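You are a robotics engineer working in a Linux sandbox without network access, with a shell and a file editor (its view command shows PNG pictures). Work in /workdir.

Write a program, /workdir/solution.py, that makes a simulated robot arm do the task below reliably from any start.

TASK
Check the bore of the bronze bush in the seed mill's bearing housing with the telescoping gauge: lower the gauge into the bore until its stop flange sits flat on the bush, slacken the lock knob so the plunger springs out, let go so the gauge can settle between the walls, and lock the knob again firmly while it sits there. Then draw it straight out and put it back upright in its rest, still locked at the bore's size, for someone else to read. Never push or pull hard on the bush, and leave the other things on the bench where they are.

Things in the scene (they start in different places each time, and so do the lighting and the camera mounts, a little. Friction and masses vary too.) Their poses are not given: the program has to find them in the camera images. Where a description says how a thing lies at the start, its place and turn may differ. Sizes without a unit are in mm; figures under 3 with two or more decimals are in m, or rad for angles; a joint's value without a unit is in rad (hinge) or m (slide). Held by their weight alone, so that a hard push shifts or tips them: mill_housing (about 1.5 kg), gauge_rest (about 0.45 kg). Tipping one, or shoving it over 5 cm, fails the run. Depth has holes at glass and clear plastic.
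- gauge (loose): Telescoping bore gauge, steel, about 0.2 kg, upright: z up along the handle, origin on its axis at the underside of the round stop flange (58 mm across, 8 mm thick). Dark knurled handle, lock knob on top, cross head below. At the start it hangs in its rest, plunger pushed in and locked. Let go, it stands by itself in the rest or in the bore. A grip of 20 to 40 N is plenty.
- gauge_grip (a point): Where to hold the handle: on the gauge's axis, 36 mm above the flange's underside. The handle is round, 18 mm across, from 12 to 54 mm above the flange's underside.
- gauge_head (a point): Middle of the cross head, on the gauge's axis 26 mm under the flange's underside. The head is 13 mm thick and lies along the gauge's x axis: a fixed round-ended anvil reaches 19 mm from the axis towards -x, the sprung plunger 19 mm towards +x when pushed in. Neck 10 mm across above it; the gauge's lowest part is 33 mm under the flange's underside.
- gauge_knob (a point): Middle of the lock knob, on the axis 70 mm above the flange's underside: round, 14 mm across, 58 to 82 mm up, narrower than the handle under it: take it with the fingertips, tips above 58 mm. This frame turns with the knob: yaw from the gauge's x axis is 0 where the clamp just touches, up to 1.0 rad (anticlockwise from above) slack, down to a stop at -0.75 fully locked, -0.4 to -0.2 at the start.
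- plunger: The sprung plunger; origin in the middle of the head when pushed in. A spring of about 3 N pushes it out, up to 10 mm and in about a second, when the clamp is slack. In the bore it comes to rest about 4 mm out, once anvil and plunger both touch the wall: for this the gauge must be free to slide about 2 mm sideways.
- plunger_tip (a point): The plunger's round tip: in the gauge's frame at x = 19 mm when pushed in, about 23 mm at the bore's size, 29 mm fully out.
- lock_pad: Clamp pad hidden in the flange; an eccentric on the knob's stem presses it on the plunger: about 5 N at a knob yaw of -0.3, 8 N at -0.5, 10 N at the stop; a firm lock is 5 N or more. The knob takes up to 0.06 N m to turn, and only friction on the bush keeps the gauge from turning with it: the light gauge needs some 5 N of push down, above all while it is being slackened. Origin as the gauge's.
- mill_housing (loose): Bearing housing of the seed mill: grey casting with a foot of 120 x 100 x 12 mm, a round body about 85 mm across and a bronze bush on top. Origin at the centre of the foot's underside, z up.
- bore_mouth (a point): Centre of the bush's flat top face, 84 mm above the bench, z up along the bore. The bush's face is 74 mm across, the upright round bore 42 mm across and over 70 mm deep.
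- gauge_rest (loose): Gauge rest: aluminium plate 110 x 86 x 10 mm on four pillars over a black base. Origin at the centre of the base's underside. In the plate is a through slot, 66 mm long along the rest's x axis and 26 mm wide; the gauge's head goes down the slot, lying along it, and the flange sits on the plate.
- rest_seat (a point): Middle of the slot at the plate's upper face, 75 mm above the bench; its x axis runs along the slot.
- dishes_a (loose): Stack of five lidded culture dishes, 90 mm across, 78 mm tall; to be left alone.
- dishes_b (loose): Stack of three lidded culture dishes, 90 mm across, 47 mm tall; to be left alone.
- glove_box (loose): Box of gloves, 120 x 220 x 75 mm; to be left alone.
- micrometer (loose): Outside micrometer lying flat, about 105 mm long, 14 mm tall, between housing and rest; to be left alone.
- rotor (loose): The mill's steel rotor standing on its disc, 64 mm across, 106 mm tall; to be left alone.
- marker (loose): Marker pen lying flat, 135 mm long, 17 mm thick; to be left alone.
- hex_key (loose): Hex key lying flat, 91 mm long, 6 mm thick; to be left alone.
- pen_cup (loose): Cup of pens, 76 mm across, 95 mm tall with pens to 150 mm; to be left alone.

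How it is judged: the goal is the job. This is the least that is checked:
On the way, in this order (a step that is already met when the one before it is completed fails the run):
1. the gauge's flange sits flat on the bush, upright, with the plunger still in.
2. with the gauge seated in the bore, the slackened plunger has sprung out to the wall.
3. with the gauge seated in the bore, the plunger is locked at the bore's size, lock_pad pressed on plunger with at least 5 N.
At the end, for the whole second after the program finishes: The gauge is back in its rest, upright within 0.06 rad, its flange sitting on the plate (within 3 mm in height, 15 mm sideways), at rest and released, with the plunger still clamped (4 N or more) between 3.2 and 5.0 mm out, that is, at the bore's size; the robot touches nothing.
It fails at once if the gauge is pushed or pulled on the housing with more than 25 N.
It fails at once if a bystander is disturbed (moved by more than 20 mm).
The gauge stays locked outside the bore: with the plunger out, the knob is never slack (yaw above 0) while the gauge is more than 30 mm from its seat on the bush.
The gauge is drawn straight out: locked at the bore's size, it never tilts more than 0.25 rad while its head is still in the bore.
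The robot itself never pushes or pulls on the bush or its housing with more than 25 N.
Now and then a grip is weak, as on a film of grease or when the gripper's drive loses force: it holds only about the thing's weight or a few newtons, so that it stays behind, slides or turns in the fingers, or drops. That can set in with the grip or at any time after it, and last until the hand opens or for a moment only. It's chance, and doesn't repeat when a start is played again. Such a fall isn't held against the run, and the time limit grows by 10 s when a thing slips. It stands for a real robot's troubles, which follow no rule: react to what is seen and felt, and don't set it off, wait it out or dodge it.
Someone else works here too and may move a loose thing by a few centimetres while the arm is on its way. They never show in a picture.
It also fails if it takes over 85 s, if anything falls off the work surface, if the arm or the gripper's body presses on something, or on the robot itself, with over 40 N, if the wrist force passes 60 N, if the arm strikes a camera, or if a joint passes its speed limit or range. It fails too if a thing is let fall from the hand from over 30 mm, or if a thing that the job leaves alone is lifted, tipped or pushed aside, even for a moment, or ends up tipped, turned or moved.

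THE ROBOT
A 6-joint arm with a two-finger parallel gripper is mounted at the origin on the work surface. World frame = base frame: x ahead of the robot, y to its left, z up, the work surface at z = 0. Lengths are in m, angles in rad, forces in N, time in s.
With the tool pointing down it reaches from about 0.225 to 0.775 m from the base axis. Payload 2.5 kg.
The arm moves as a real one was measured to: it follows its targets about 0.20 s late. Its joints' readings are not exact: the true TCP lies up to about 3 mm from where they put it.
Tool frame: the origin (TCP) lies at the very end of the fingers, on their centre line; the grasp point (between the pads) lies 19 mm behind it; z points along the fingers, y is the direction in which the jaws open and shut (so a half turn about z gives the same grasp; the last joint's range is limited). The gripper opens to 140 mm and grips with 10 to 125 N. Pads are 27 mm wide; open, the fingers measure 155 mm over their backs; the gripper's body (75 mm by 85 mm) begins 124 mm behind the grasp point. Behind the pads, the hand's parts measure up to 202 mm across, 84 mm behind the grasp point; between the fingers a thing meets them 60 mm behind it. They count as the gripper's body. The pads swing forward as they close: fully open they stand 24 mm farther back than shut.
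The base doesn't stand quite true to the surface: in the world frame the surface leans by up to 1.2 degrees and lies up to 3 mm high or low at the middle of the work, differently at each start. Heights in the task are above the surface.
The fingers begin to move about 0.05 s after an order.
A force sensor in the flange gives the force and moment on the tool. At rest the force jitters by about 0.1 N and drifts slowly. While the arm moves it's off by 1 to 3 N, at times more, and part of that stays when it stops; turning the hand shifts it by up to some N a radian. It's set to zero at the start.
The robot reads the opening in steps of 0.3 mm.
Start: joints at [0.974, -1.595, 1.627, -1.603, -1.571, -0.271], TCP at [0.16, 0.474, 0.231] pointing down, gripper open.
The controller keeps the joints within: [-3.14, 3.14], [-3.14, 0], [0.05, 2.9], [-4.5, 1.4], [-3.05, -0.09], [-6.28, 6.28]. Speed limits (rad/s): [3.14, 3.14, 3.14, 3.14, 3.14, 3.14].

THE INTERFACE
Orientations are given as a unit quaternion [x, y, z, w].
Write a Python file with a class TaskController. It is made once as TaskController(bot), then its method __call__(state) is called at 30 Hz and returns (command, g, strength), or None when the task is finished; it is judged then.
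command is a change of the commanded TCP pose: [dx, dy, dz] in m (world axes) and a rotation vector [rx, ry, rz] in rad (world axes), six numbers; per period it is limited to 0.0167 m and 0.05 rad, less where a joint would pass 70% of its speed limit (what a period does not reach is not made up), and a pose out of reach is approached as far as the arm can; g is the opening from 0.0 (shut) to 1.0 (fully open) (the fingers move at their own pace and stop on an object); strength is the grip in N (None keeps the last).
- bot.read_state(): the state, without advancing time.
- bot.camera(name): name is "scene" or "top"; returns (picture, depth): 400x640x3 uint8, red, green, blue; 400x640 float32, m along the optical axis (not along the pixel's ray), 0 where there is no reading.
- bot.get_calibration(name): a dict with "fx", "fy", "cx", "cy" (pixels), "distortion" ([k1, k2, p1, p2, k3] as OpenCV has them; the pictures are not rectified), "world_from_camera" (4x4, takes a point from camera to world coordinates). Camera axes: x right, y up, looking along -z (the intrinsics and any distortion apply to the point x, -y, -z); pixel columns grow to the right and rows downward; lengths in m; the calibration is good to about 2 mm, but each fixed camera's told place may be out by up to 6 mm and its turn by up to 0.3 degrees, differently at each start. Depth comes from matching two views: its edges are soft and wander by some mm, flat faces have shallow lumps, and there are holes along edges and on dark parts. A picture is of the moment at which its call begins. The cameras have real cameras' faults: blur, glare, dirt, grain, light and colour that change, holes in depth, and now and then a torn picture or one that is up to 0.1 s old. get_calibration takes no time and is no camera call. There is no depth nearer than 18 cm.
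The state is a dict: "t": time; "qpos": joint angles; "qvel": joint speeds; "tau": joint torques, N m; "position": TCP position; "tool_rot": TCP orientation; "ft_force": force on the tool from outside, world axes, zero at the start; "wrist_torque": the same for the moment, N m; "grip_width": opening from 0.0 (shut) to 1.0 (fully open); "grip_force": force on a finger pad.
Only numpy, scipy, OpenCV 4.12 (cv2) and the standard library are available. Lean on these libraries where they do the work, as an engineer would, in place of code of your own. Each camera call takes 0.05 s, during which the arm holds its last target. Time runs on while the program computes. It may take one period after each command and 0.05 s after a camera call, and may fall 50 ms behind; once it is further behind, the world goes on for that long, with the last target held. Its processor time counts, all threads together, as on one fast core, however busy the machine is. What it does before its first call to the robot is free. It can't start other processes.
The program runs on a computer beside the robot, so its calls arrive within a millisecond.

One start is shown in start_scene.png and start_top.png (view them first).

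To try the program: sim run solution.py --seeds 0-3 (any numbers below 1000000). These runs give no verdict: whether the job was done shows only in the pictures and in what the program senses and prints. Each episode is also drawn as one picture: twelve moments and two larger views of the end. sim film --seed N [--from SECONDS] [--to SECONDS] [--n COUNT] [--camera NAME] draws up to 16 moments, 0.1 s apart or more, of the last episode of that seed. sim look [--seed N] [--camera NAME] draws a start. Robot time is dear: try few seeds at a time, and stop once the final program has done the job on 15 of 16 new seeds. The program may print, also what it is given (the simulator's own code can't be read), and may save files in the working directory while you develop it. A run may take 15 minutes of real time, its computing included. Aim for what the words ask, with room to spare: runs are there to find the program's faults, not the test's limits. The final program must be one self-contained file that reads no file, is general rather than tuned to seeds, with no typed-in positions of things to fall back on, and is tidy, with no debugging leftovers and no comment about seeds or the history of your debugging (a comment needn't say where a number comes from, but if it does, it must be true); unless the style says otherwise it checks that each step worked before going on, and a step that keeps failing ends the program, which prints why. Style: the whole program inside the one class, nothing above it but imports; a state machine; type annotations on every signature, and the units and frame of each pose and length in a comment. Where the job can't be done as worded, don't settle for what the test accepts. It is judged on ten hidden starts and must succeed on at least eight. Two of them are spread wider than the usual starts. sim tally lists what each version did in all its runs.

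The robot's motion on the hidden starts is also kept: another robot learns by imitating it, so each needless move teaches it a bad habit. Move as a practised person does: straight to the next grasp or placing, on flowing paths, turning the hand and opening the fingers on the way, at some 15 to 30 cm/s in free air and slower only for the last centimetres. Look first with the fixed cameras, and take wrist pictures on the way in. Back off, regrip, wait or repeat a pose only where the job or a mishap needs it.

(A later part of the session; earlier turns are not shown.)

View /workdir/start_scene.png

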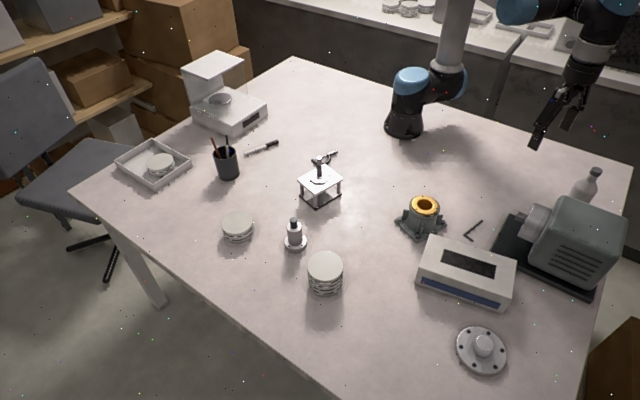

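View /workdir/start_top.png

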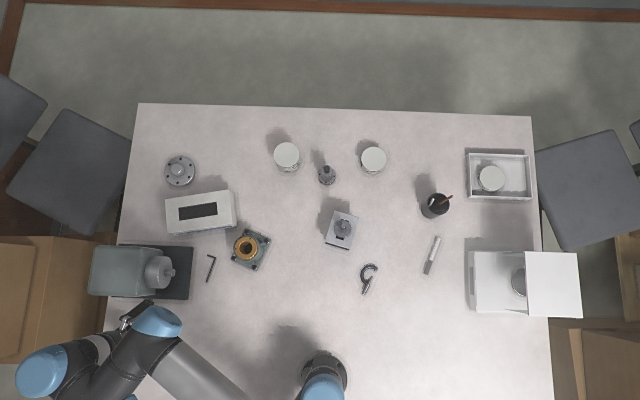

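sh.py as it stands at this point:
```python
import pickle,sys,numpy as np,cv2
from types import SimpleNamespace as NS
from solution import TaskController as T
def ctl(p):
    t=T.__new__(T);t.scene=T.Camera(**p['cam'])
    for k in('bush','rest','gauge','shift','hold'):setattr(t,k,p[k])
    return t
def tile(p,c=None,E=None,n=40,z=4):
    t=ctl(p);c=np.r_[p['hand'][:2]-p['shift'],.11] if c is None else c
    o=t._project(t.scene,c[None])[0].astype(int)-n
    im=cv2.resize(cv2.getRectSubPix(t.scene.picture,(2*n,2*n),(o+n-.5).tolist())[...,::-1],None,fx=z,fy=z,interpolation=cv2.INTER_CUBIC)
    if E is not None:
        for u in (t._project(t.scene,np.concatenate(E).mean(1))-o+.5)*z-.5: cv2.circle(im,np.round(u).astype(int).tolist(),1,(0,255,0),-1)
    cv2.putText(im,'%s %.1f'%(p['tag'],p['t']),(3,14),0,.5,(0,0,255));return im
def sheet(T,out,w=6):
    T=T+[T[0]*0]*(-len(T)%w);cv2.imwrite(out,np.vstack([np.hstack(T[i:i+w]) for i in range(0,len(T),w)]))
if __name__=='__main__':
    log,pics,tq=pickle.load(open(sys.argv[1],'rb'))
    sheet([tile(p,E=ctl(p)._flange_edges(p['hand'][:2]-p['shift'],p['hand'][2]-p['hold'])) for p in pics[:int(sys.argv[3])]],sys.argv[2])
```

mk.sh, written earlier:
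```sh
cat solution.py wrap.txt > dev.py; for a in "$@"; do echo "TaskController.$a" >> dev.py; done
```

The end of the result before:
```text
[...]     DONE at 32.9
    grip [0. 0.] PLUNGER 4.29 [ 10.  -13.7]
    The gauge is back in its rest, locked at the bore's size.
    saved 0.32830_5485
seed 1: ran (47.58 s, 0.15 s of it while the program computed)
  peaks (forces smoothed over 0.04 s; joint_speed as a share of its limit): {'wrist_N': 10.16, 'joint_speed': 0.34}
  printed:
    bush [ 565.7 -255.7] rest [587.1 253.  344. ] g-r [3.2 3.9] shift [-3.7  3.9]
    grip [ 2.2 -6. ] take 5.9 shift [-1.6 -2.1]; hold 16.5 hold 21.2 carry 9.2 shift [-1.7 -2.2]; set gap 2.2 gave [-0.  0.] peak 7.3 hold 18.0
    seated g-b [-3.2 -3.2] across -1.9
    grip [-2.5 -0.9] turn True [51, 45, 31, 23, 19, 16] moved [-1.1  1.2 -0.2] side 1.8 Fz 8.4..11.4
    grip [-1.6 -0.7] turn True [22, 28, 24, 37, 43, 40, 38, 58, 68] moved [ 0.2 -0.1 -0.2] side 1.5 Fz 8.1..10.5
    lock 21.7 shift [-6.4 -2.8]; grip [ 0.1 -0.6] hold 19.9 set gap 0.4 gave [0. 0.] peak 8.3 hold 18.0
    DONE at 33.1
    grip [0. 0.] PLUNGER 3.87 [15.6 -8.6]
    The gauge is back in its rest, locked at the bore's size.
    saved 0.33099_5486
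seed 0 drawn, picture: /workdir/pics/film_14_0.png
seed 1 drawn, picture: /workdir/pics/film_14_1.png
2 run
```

```bash
cd /workdir; python3 pl.py data/r_0.32830_5485.pkl 0 48 a.png; cat > t2.py <<'E'
from sh import *
import glob
O=[]
for f in sorted(glob.glob('data/r_*.pkl')):
    log,pics,tq=pickle.load(open(f,'rb'))
    p=[p for p in pics if p['tag'] in('seat','to_knob')][0]
    t=ctl(p);g=t._find_gauge(t.bush,.084)
    O.append(tile(p,np.r_[t.bush,.1],t._flange_edges(g,.084)+[t._circle(t.bush,.037,.084,24)],n=28,z=9))
sheet(O,'b.png',3)
E
python3 t2.py
```

View /workdir/a.png

View /workdir/b.png

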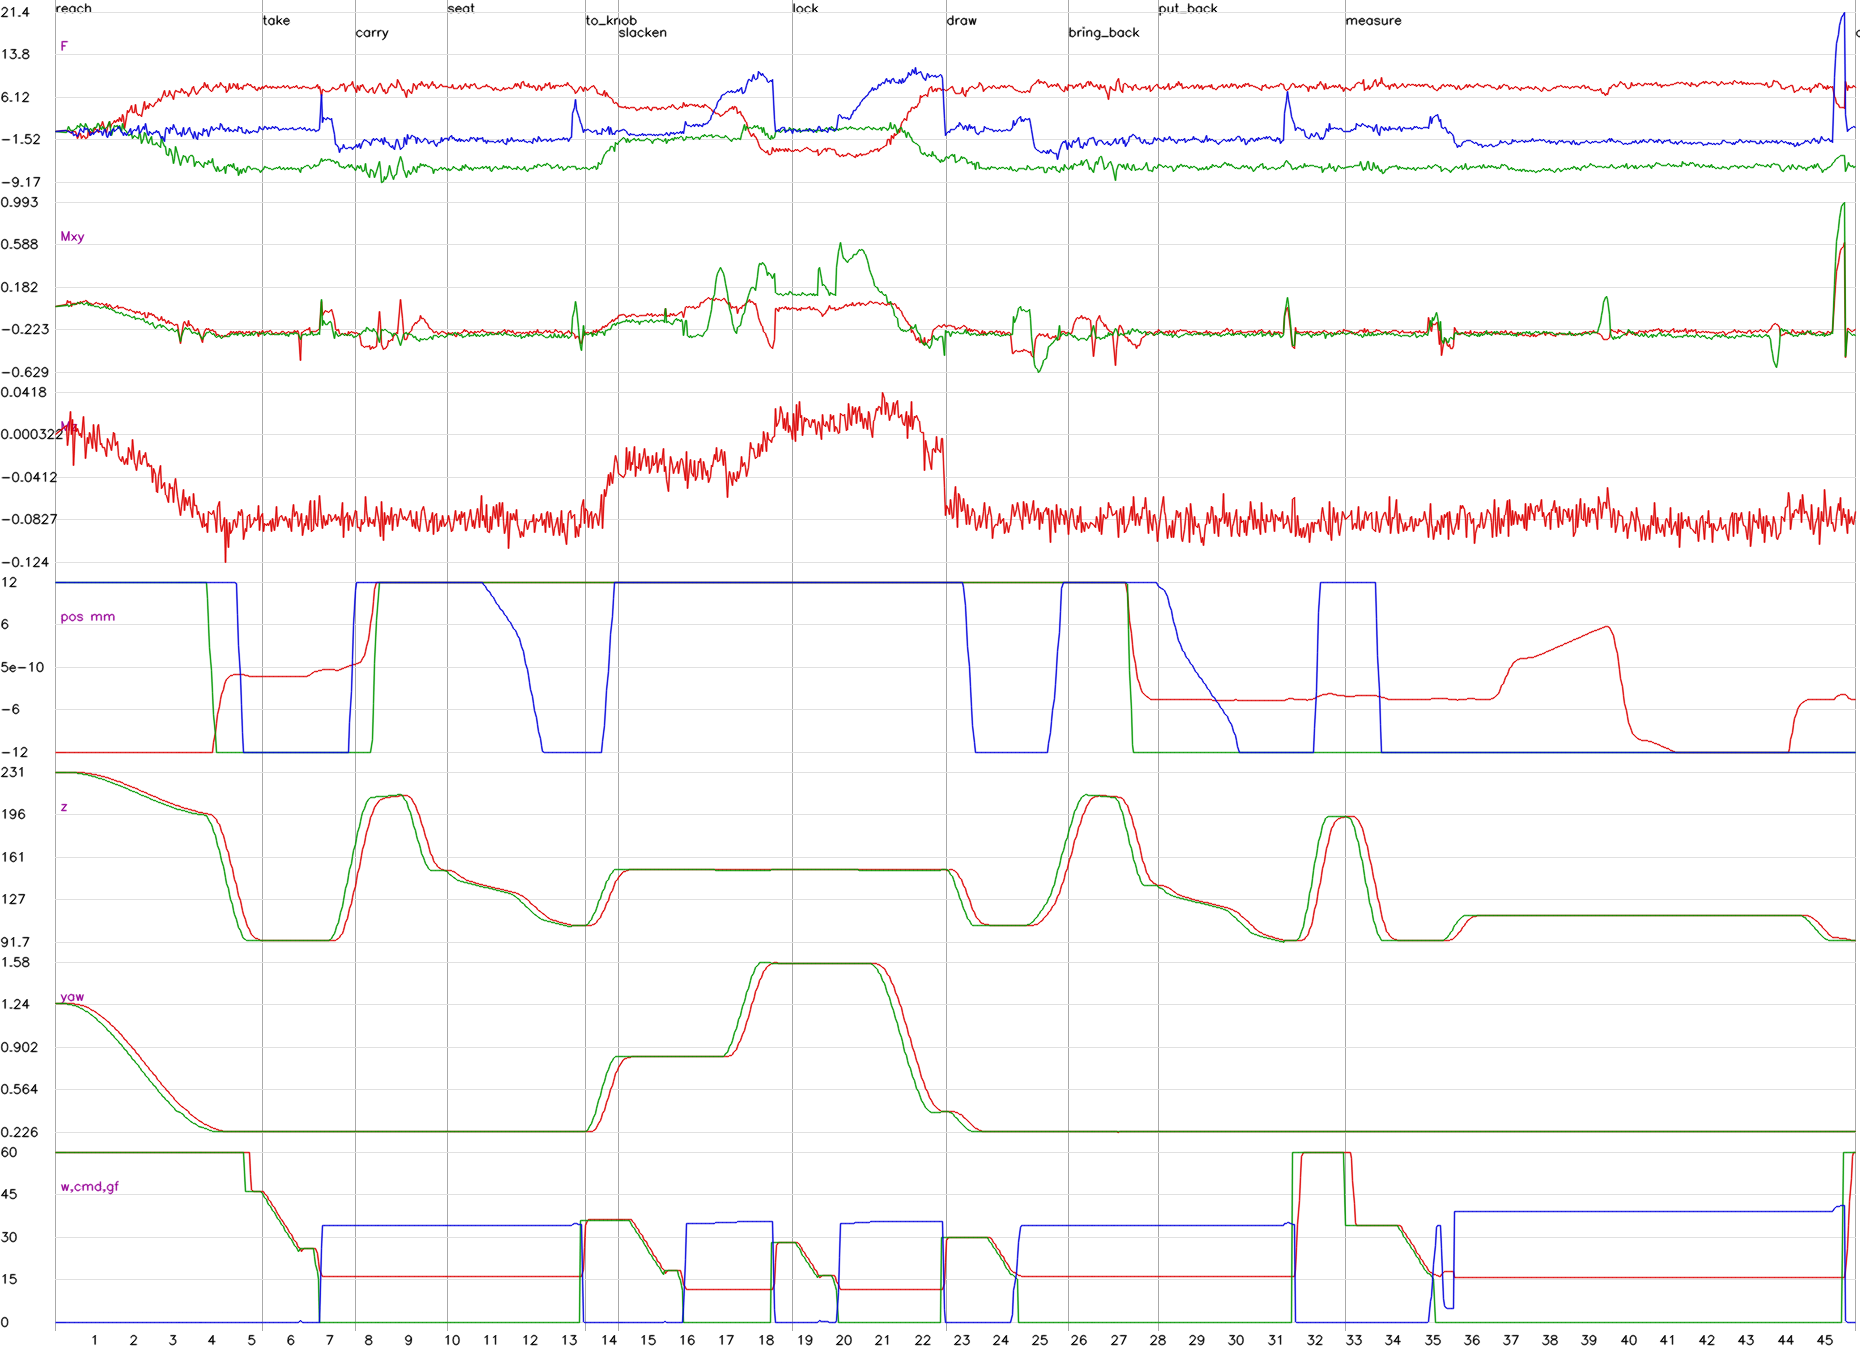

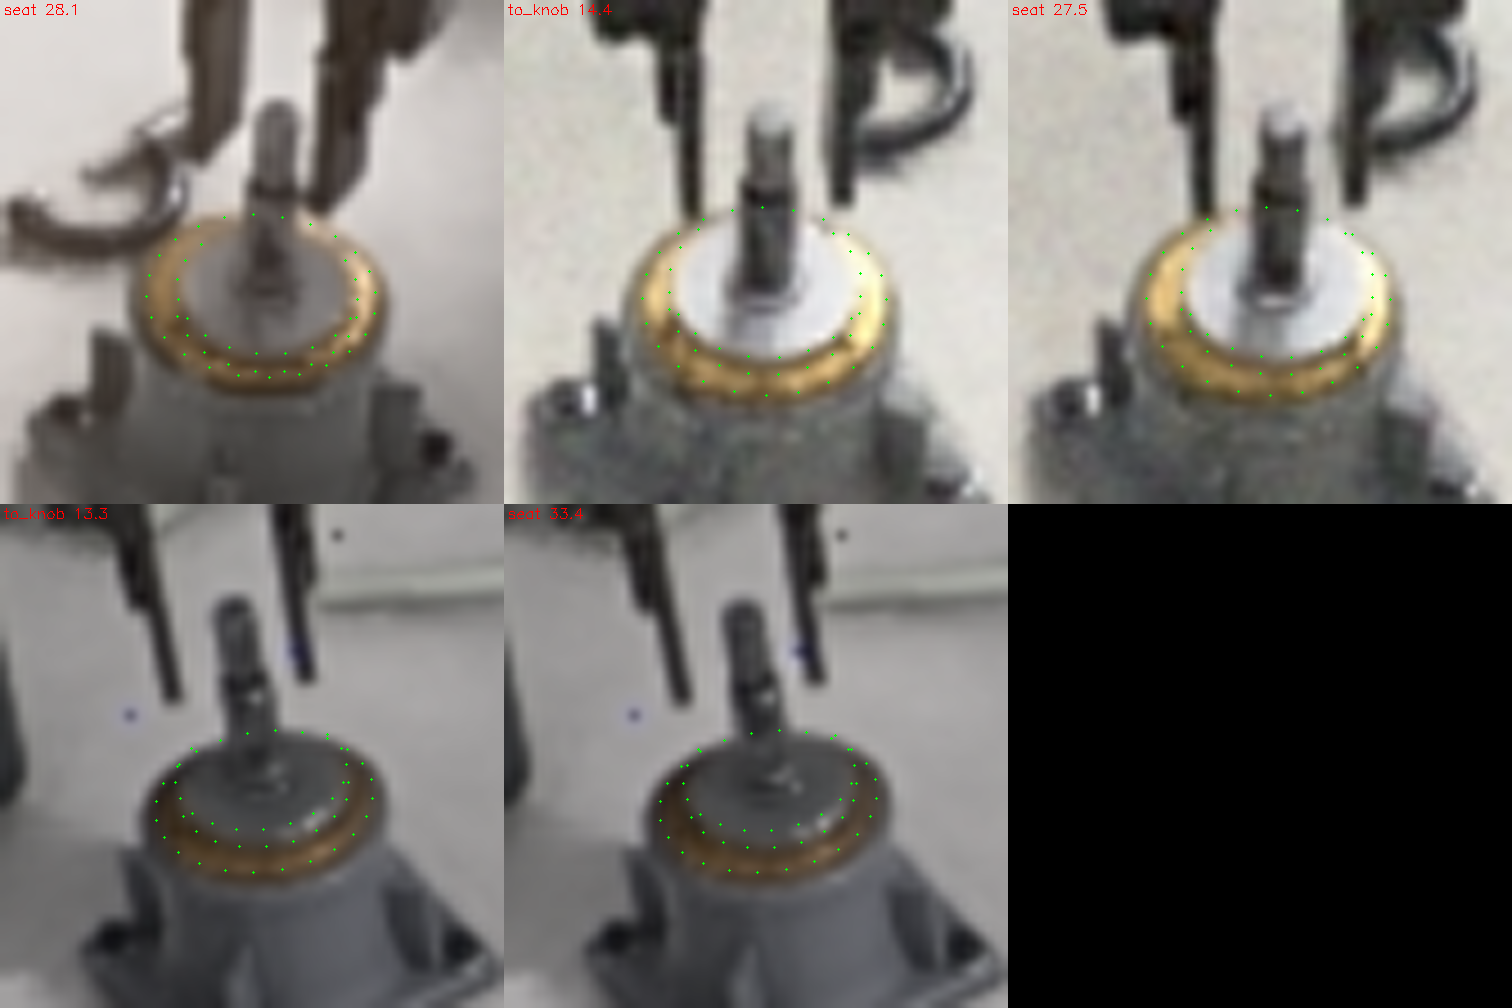

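```bash
cd /workdir; cat > t3.py <<'E'
from sh import *
import glob
np.set_printoptions(precision=1,suppress=True,linewidth=200)
fe=T._flange_edges
V={'both':fe,'top':lambda s,p,h:fe(s,p,h)[:1],'mid':lambda s,p,h:fe(s,p,h-.0015)[:1]}
for f in sorted(glob.glob('data/r_*.pkl')):
    log,pics,tq=pickle.load(open(f,'rb'));print(f)
    for k,v in V.items():
        T._flange_edges=v
        p=[p for p in pics if p['tag'] in('seat','to_knob')][0]
        t=ctl(p);g=t._find_gauge(t.bush,.084)-t.bush;y=t.rest[2];R=np.array([t._heading(y),t._heading(y+np.pi/2)])
        t=ctl(pics[0]);g2=t._find_gauge(t.rest,.075)-t.rest[:2]
        p=[p for p in pics if p['tag']=='carry'][-1];t=ctl(p);h=p['hand']
        print('  ',k,'seated',g*1e3,R@g*1e3,'rest',g2*1e3,'hover shift',(h[:2]-t._fit_flange(h[:2]-t.shift,h[2]-t.hold))*1e3)
E
python3 t3.py; sh mk.sh PROBE_BORE=True; sim run dev.py --seeds 4-7
```

```text
data/r_0.31741_8815.pkl
   both seated [3.7 4.4] [1.4 5.5] rest [-2.5 -3.5] hover shift [ 1.  -6.1]
   top seated [4.8 5.1] [2.  6.7] rest [1.6 0.8] hover shift [ 0.2 -6.1]
   mid seated [3.6 4.4] [1.3 5.5] rest [ 0.6 -0.3] hover shift [ 1.2 -6.1]
data/r_0.32830_5485.pkl
   both seated [0.2 0.2] [0.3 0.1] rest [3.1 3.6] hover shift [ 7.6 -1.4]
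   top seated [0.3 0.1] [0.3 0. ] rest [ 9.  10.3] hover shift [ 2.7 -5.3]
   mid seated [-0.7 -0.6] [-0.8 -0.4] rest [8.4 9.7] hover shift [ 3.8 -4.6]
data/r_0.32830_8794.pkl
   both seated [-1.1  2.2] [-0.6  2.4] rest [2.9 3.6] hover shift [ 6.4 -1.8]
   top seated [-1.3  2. ] [-0.8  2.2] rest [ 9.2 10.6] hover shift [ 6.7 -1.5]
   mid seated [-2.3  1.2] [-2.   1.7] rest [8.3 9.6] hover shift [ 7.4 -1. ]
data/r_0.33099_5486.pkl
   both seated [-3.2 -3.2] [-4.1 -1.9] rest [3.2 4. ] hover shift [-1.7 -2.2]
   top seated [-2.2 -2.4] [-2.9 -1.5] rest [2.2 3.9] hover shift [-2.9 -3.7]
   mid seated [-3.4 -3.8] [-4.5 -2.4] rest [1.1 3.1] hover shift [-5.5 -6.8]
data/r_0.33099_8838.pkl
   both seated [-3.6 -1.8] [-4.  -0.5] rest [3.2 4.1] hover shift [-1.3 -0.7]
   top seated [-2.9 -1. ] [-3.  0.] rest [2.1 3.5] hover shift [-1.6 -0.7]
   mid seated [-4.  -2.3] [-4.5 -0.8] rest [1.1 3.2] hover shift [-0.7 -0.7]
seed 4: ran (61.83 s, 0.23 s of it while the program computed)
  peaks (forces smoothed over 0.04 s; joint_speed as a share of its limit): {'wrist_N': 10.1, 'joint_speed': 0.34}
  printed:
    bush [527.8 128. ] rest [ 538.9 -100.2 -323.7] g-r [-0.2  3.3] shift [0.8 0.9]
    grip [0.4 1.2] take 7.4 shift [1.2 2.1]; hold 18.3 hold 19.3 carry 9.4 shift [2.1 2.7]; set gap -0.1 gave [ 0.2 -0. ] peak 9.8 hold 18.0
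    TRUE g-b [-1.   1.8] [array([ 3.3, -0.2]), array([ 5.7, -8.5])]
    seated g-b [-0.6  1.4] across 1.1
    grip [ 3.3 -1.2] turn True [-23, -11, -7, 3, 15, 21] moved [-0.2 -1.1 -0.2] side 2.3 Fz 8.2..11.1
    grip [-0.5  0.1] turn True [20, 36, 29, 30, 42, 48, 40, 33, 30] moved [-0.4  0.5 -0.2] side 1.6 Fz 8.7..10.7
    lock 36.2 shift [4.5 1.2]; grip [0. 0.] 38.4 s, draw: no firm grip on the handle
    grip [0. 0.] hold 16.1 set gap 0.3 gave [0. 0.] peak 9.0 hold 18.0
    DONE at 47.5
    grip [0. 0.] PLUNGER 4.37 [  7.8 -15.8]
    The gauge is back in its rest, locked at the bore's size.
    saved 0.32611_6008
seed 5: ran (63.4 s, 0.23 s of it while the program computed)
  peaks (forces smoothed over 0.04 s; joint_speed as a share of its limit): {'wrist_N': 10.5, 'joint_speed': 0.34}
  printed:
    bush [489.5 235.7] rest [ 447.7 -303.7 -226.8] g-r [-1.5 -4.8] shift [-1.2  1.8]
    grip [-0.7 -3. ] take 8.0 shift [-1.9 -1.2]; hold 19.3 hold 18.0 carry 11.4 shift [-0.3  0.2]; set gap 0.5 gave [-0.  0.] peak 10.9 hold 18.0
    TRUE g-b [-0. -0.] [array([ 1.6, -1.7]), array([ 6.5, -6.5])]
    seated g-b [-3.8 -1.9] across -2.7
    grip [0. 0.] turn True [-70, -62, -45, -24, -16, -2] moved [ 0.   2.7 -0.2] side 2.3 Fz 7.9..11.4
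    grip [-1.7  0.3] turn True [16, 19, 33, 33, 51, 49, 50, 49, 48] moved [ 0.2 -0.7 -0.2] side 1.7 Fz 8.5..11.1
    lock 37.6 shift [-1.8  2.6]; grip [0. 0.] hold 16.9 set gap 0.2 gave [0. 0.] peak 12.3 hold 18.0
    DONE at 48.9
    grip [0. 0.] PLUNGER 7.93 [  5.8 -14.2]
    The gauge is back in its rest, locked at the bore's size.
    saved 0.32078_5996
seed 6: ran (60.52 s, 0.22 s of it while the program computed)
  peaks (forces smoothed over 0.04 s; joint_speed as a share of its limit): {'wrist_N': 10.51, 'joint_speed': 0.34}
  printed:
    bush [435.1  97.5] rest [ 490.1 -215.8 -203. ] g-r [-1.  -3.1] shift [-3.3 -0.4]
    grip [0. 0.] take 7.8 shift [-3.3 -0.4]; hold 19.0 hold 20.3 carry 10.2 shift [-0.8 -0.9]; set gap 0.7 gave [-0.  0.] peak 12.1 hold 18.0
    TRUE g-b [-0.1 -1.1] [array([ 1.4, -1.6]), array([ 7.2, -5. ])]
    seated g-b [-0.4  0.5] across 0.5
    grip [-3.4  0.7] turn True [156, 127, 112, 84, 36, 16] moved [-0.6  0.2 -0.2] side 2.7 Fz 7.5..10.8
    grip [-2.1  0.2] turn True [41, 33, 10, 16, 25, 44, 48, 43, 54] moved [-0.1 -0.1 -0.2] side 1.8 Fz 8.2..11.0
    lock 35.8 shift [-6.7  0.1]; grip [0. 0.] hold 17.5 set gap 0.2 gave [0. 0.] peak 11.8 hold 18.0
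    DONE at 46.0
    grip [0. 0.] PLUNGER 3.96 [ 11.6 -12.4]
    The gauge is back in its rest, locked at the bore's size.
    saved 0.36515_6001
seed 7: ran (61.76 s, 0.26 s of it while the program computed)
  peaks (forces smoothed over 0.04 s; joint_speed as a share of its limit): {'wrist_N': 11.05, 'joint_speed': 0.34}
  printed:
    bush [408.1 180.2] rest [ 569.2 -106.5  218.7] g-r [1.  3.3] shift [ 2.1 -1.2]
    grip [ 0.1 -0.6] take 7.6 shift [ 2.2 -1.8]; hold 15.9 hold 17.8 carry 10.3 shift [ 4.9 -2.7]; set gap -0.4 gave [-2.3 -0.7] peak 14.0 hold 18.0
    TRUE g-b [1.1 1.8] [array([ 0.2, -3.2]), array([ 5.5, -8.4])]
    seated g-b [-3.1 -0.3] across 0.3
    grip [3.9 0.8] turn True [0, 7, 8, 8, 8, -4] moved [-0.1 -0.3 -0.2] side 2.2 Fz 7.8..11.5
    grip [-3.1 -0.9] turn True [30, 31, 31, 28, 35, 42, 43, 39, 78] moved [-0.7  0.4 -0.2] side 2.2 Fz 8.6..11.0
    lock 37.0 shift [ 2.6 -3.4]; grip [0. 0.] hold 13.9 set gap 0.2 gave [0. 0.] peak 10.2 hold 18.0
    DONE at 47.2
    grip [0. 0.] PLUNGER 3.88 [14.6 -9.5]
    The gauge is back in its rest, locked at the bore's size.
    saved 0.29568_5995
seed 4 drawn, picture: /workdir/pics/film_18_4.png
seed 5 drawn, picture: /workdir/pics/film_18_5.png
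seed 6 drawn, picture: /workdir/pics/film_18_6.png
seed 7 drawn, picture: /workdir/pics/film_18_7.png
4 run
```

```bash
cd /workdir; python3 pl.py data/r_0.32078_5996.pkl 29 64 a.png; python3 t2.py; sed -i "s/'b.png',3/'b.png',4/;s/z=9/z=8/" t2.py; python3 t2.py; python3 t3.py | grep -A3 -E "5996|5995|6001|6008"
```

View /workdir/a.png

View /workdir/b.png

```text
data/r_0.29568_5995.pkl
   both seated [-3.1 -0.4] [-3.1  0.3] rest [1.  3.3] hover shift [ 6.2 -2.9]
   top seated [-2.2  0.3] [-2.1  0.8] rest [-0.3  2.7] hover shift [ 6.2 -3. ]
   mid seated [-3.5 -0.2] [-3.5  0.5] rest [-1.5  1.6] hover shift [ 6.4 -1.7]
--
data/r_0.32078_5996.pkl
   both seated [-3.8 -2. ] [-3.3 -2.8] rest [-1.9 -5.2] hover shift [0.4 0.8]
   top seated [-2.2 -1.3] [-1.8 -1.8] rest [-2.1 -5.4] hover shift [-0.   0.8]
   mid seated [-3.6 -1.8] [-3.1 -2.5] rest [-3.2 -6.4] hover shift [1.2 1.3]
data/r_0.32611_6008.pkl
   both seated [-0.6  1.5] [-1.   1.2] rest [-0.3  2.8] hover shift [2.5 3. ]
   top seated [-1.4  0.5] [-1.5  0.1] rest [-0.  3.] hover shift [-2.4 -0.9]
   mid seated [-2.5  0. ] [-2.3 -0.8] rest [-1.2  1.9] hover shift [-1.1 -0.1]
--
data/r_0.36515_6001.pkl
   both seated [-0.5  0.5] [-0.6  0.4] rest [-1.  -3.1] hover shift [ 0.3 -1.1]
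   top seated [0.3 1. ] [0.1 1.1] rest [5.1 2.8] hover shift [-1.6 -5.1]
   mid seated [-0.8  0.5] [-0.9  0.3] rest [4.1 1.8] hover shift [-5.4 -4.9]
```

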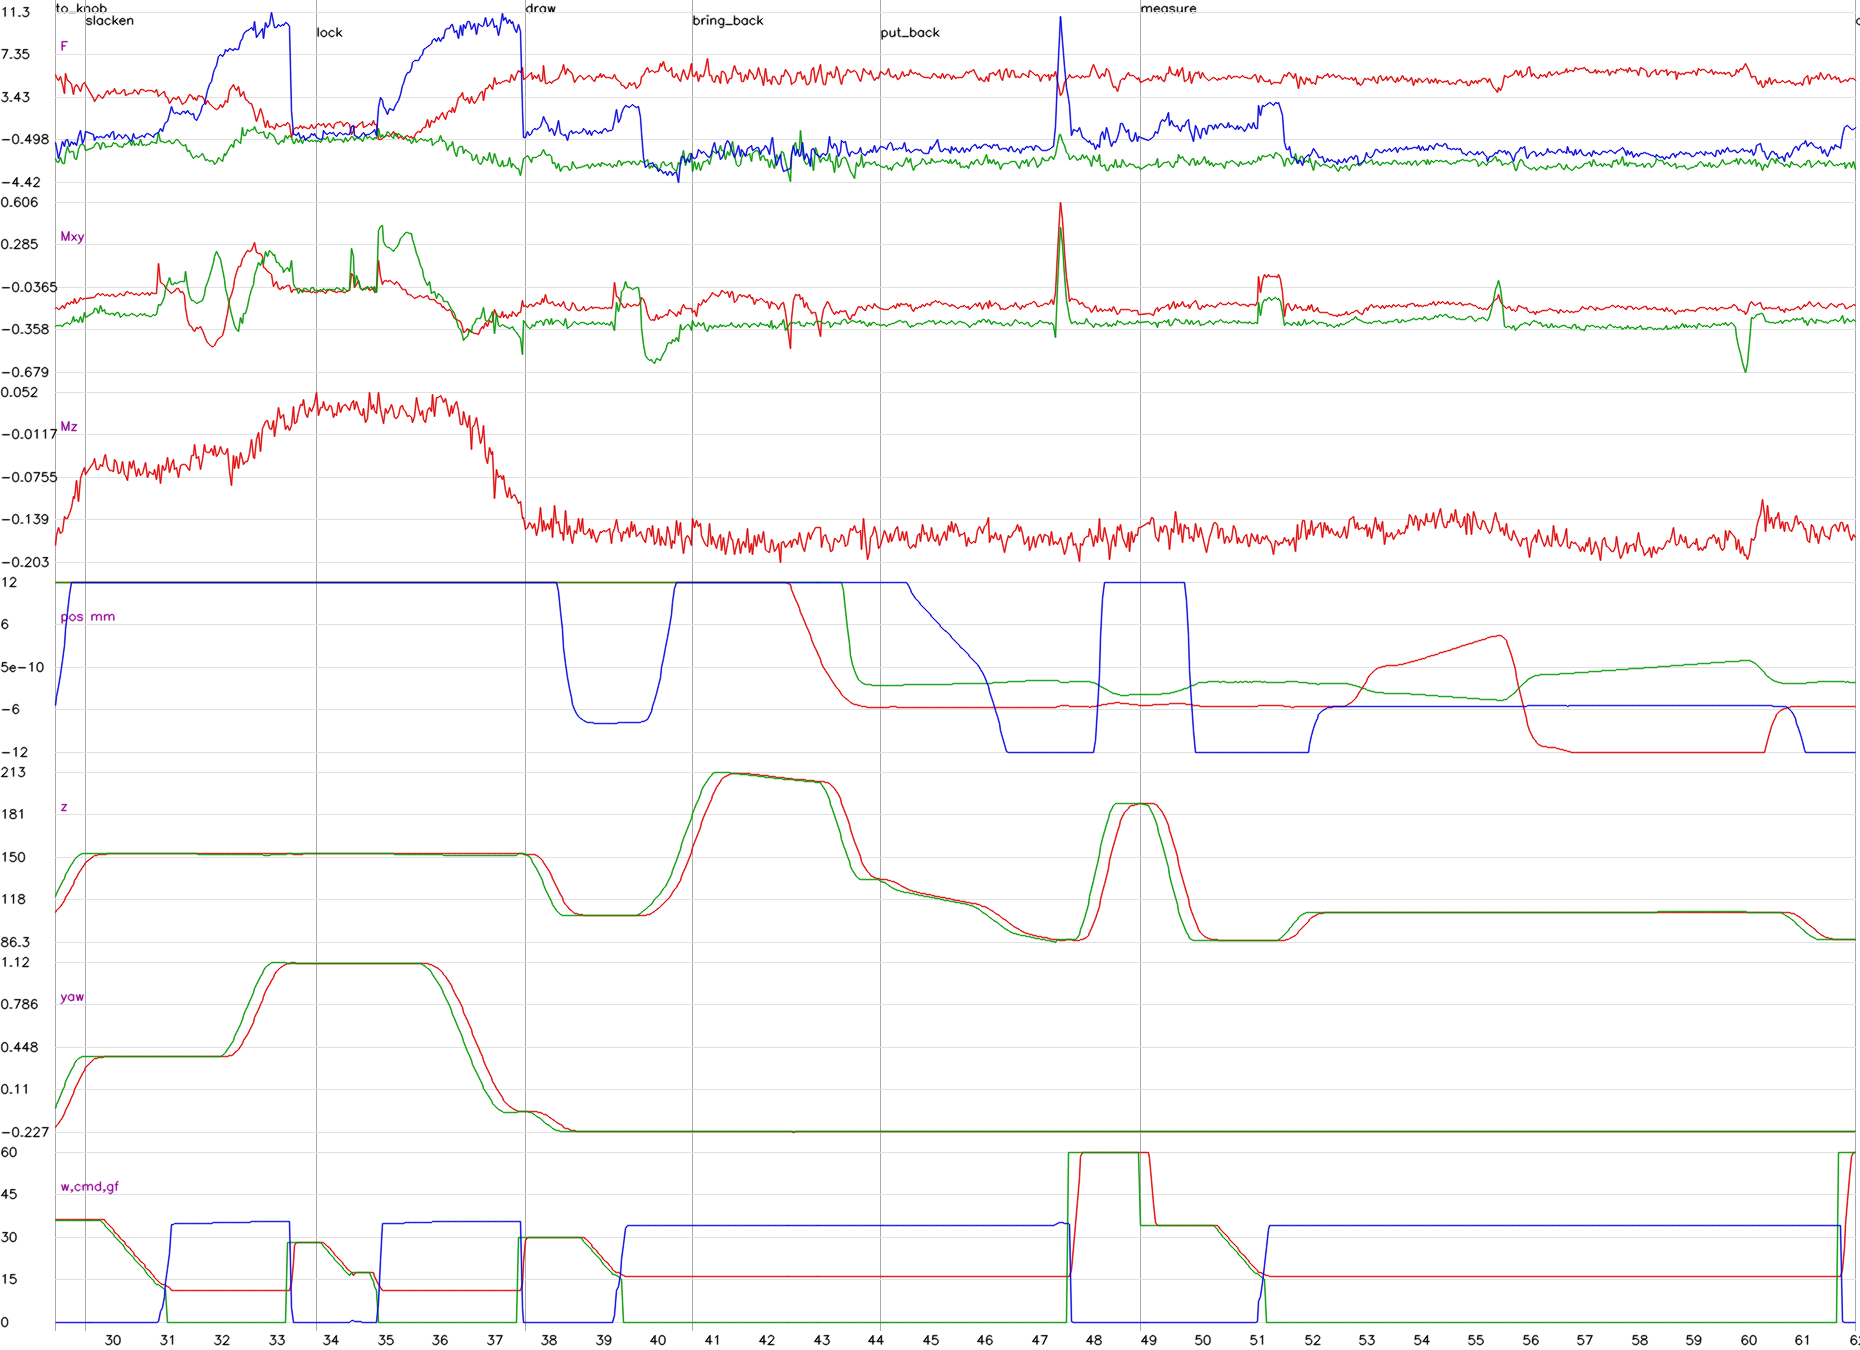

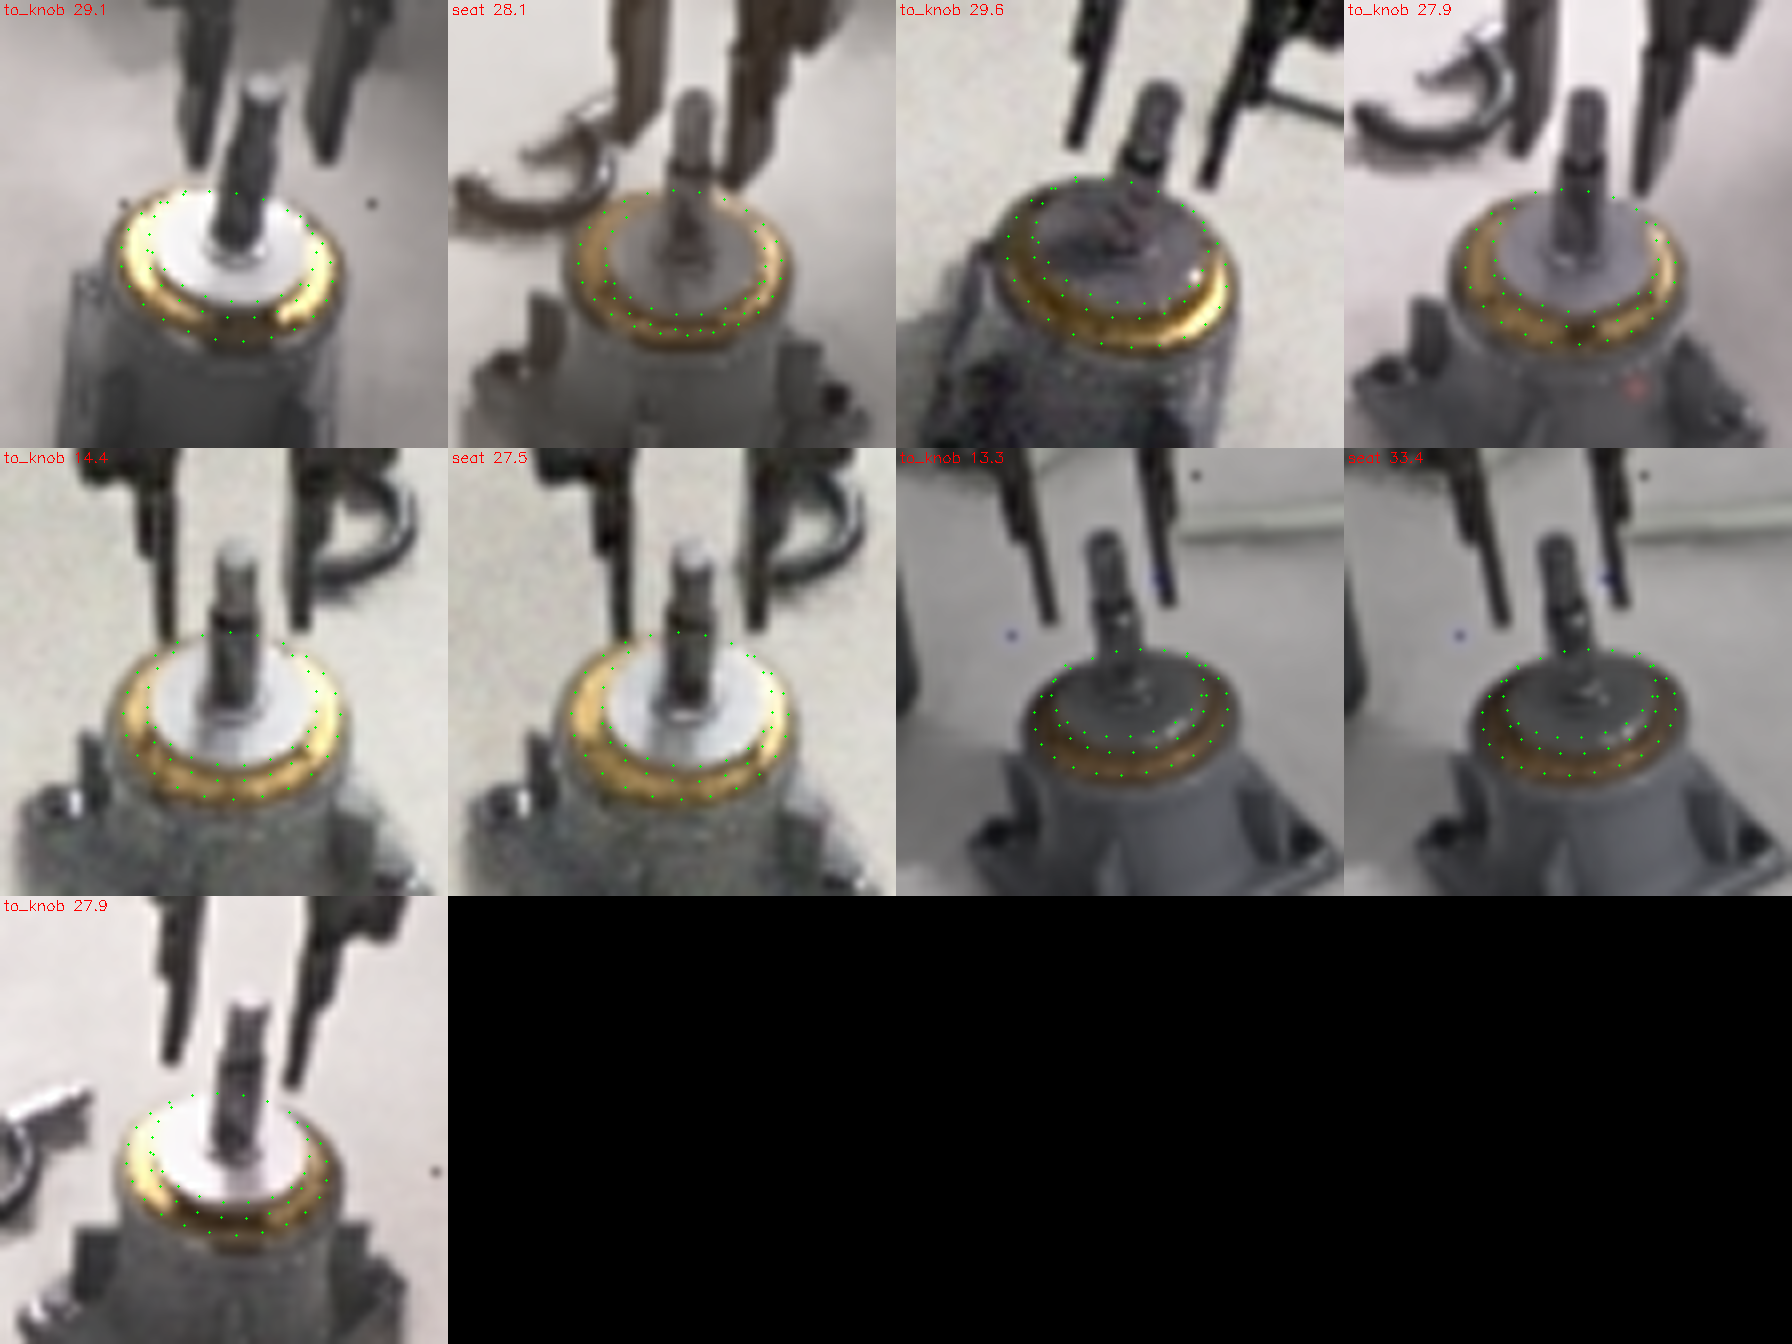

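```bash
cd /workdir; cat > t4.py <<'E'
from sh import *
import glob
np.set_printoptions(precision=1,suppress=True,linewidth=200)
TR={'8794':(-.9,2.3),'8815':(3.1,4),'6008':(-1,1.8),'5996':(0,0),'6001':(-.1,-1.1),'5995':(1.1,1.8),'8838':(-.1,3.9)}
D={k:pickle.load(open(glob.glob(f'data/r_*{k}.pkl')[0],'rb')) for k in TR}
def chroma(im):
    f=im.astype('f4');y=f@np.array([1,1,-2],'f4')/(f.sum(2)+30);return np.dstack([(np.clip(y+.1,0,.4)/.4)**2*255]*3).astype('u1')
for ch in(0,1):
 for lim in(-.022,-.01,0):
  for low in(0,1):
   for hd in((0,1) if not ch else (0,)):
    E=[]
    for k,(log,pics,_) in D.items():
        p=[p for p in pics if p['tag'] in('seat','to_knob')][0];t=ctl(p)
        if ch:t.scene.picture=chroma(t.scene.picture)
        def fe(place,h):
            u,l=(t._circle(place,.029,x,20) for x in(h+.008,h));f=(u.mean(1)[:,:2]-place)@t._towards_camera(place)
            return [u[f>lim]]+[l[f>0]]*low
        t._flange_edges=fe
        g=(t._find_gauge(t.bush,.084) if hd else t._fit_edges(t.scene,fe(t.bush,.084),t.bush,[.002,.002]))-t.bush
        v=t._towards_camera(t.bush);e=g*1e3-TR[k];E.append([e@v,e@(v[::-1]*[-1,1])])
    print(ch,lim,low,hd,*np.array(E).T)
for k,(log,pics,_) in D.items():
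    L=[l for l in log if l['tag']=='measure']
    if not L: continue
    y=pics[-1]['rest'][2];u=np.array([np.cos(y),np.sin(y)]);z=np.array([l['pose'][2] for l in L]);L=[l for l in L if abs(l['pose'][2]-np.median(z))<1e-4][20:]
    x=np.array([l['position'][:2]@u for l in L]);M=np.array([l['wrist_torque']-l['tare'][3:] for l in L]);f=np.c_[M[:,1],-M[:,0]]@u/.26;E=[]
    for sg in(1,-1):
        i=np.argmax(f*sg>.7);g=(f-np.median(f[i-18:i-8]))*sg;E.append(np.polyfit(g[i-3:i+2],x[i-3:i+2],1)[1])
    print(k,'plunger',28-(E[0]-E[1])*1e3)
E
python3 t4.py
```

```text
0 -0.022 0 0 [-0.4  2.3 -0.7 -2.9  0.7 -4.6 -0.2] [ 1.4  0.7 -1.4  0.4  1.2 -1.7  0. ]
0 -0.022 0 1 [-0.5  2.  -0.9 -2.4  1.3 -3.6 -5.5] [-0.   0.1 -0.9 -0.6  1.7 -0.3 -1.2]
0 -0.022 1 0 [-0.9  2.9 -0.6 -1.1 -0.8 -0.2 -6.4] [ 1.8  0.9  1.1  3.2  0.3 -6.3 -1.3]
0 -0.022 1 1 [-0.3  0.7  0.2 -4.3  0.4 -4.7 -6.6] [ 0.   0.  -0.5 -0.8  1.6 -0.7 -1.1]
0 -0.01 0 0 [-0.2  2.1 -0.2  7.2  0.5 -2.3  2. ] [ 1.6  0.9 -1.2  3.1  1.3  2.7 -1.1]
0 -0.01 0 1 [-0.1  1.8 -0.2  0.6  1.  -3.4  1.3] [-0.1  0.2 -0.8 -0.9  1.7 -0.3 -0.8]
0 -0.01 1 0 [-1.1  0.7 -0.6  7.3 -0.9 -0.9 -6.7] [ 1.9  0.3  1.1  3.3  0.2 -8.2 -1.3]
0 -0.01 1 1 [-0.   0.7 -0.1  2.2  0.3 -4.6 -6.6] [-0.   0.  -0.4 -0.7  1.7 -0.6 -1. ]
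0 0 0 0 [-0.5  1.8  0.2  7.4  0.6 -2.3  1.2] [-0.   1.   0.4  2.6  1.5  1.5 -0.5]
0 0 0 1 [-0.2  1.8 -0.4  0.3  1.1 -3.4  1. ] [-0.1  0.  -0.6 -0.9  1.8 -0.3 -0.7]
0 0 1 0 [-1.1 -5.  -0.3  7.6 -0.9 -1.2 -6.6] [ 1.9  0.6  1.   2.8  0.2 -8.3 -1.5]
0 0 1 1 [ 0.1 -4.4 -0.2  2.2  0.3 -4.5 -6.8] [-0.1 -0.  -0.4 -0.6  1.8 -0.6 -1.1]
1 -0.022 0 0 [ 1.8  2.3  3.3  0.5  4.1 -2.6  3.8] [-0.3 -1.8 -1.3 -0.9  2.  -1.2 -1.2]
1 -0.022 1 0 [-2.5 -4.8 -1.8 -5.2 -0.9 -3.6 -3.7] [-0.5 -1.6 -1.6 -1.   1.9 -1.7 -1.7]
1 -0.01 0 0 [ 1.7  1.8  2.7  0.2  4.1 -2.6  3.5] [-0.4 -1.8 -1.3 -1.   2.  -1.2 -1.2]
1 -0.01 1 0 [-3.1 -4.4 -1.1 -5.2 -1.1 -8.8 -3.5] [-0.7 -1.8 -1.4 -1.   2.  -0.9 -1.5]
1 0 0 0 [ 1.6  1.6  2.3  0.   4.2 -2.4  3.2] [-0.6 -2.  -1.6 -0.7  2.2 -1.3 -1.2]
1 0 1 0 [-3.  -4.6 -2.1 -5.4 -1.3 -8.9 -3.9] [-0.8 -1.7 -1.7 -0.9  2.1 -1.1 -1.5]
8815 plunger 3.9363450019215023
6008 plunger 4.23928679291938
5996 plunger 3.923509748838235
6001 plunger 3.8953914049796055
5995 plunger 3.8770041171773713
```

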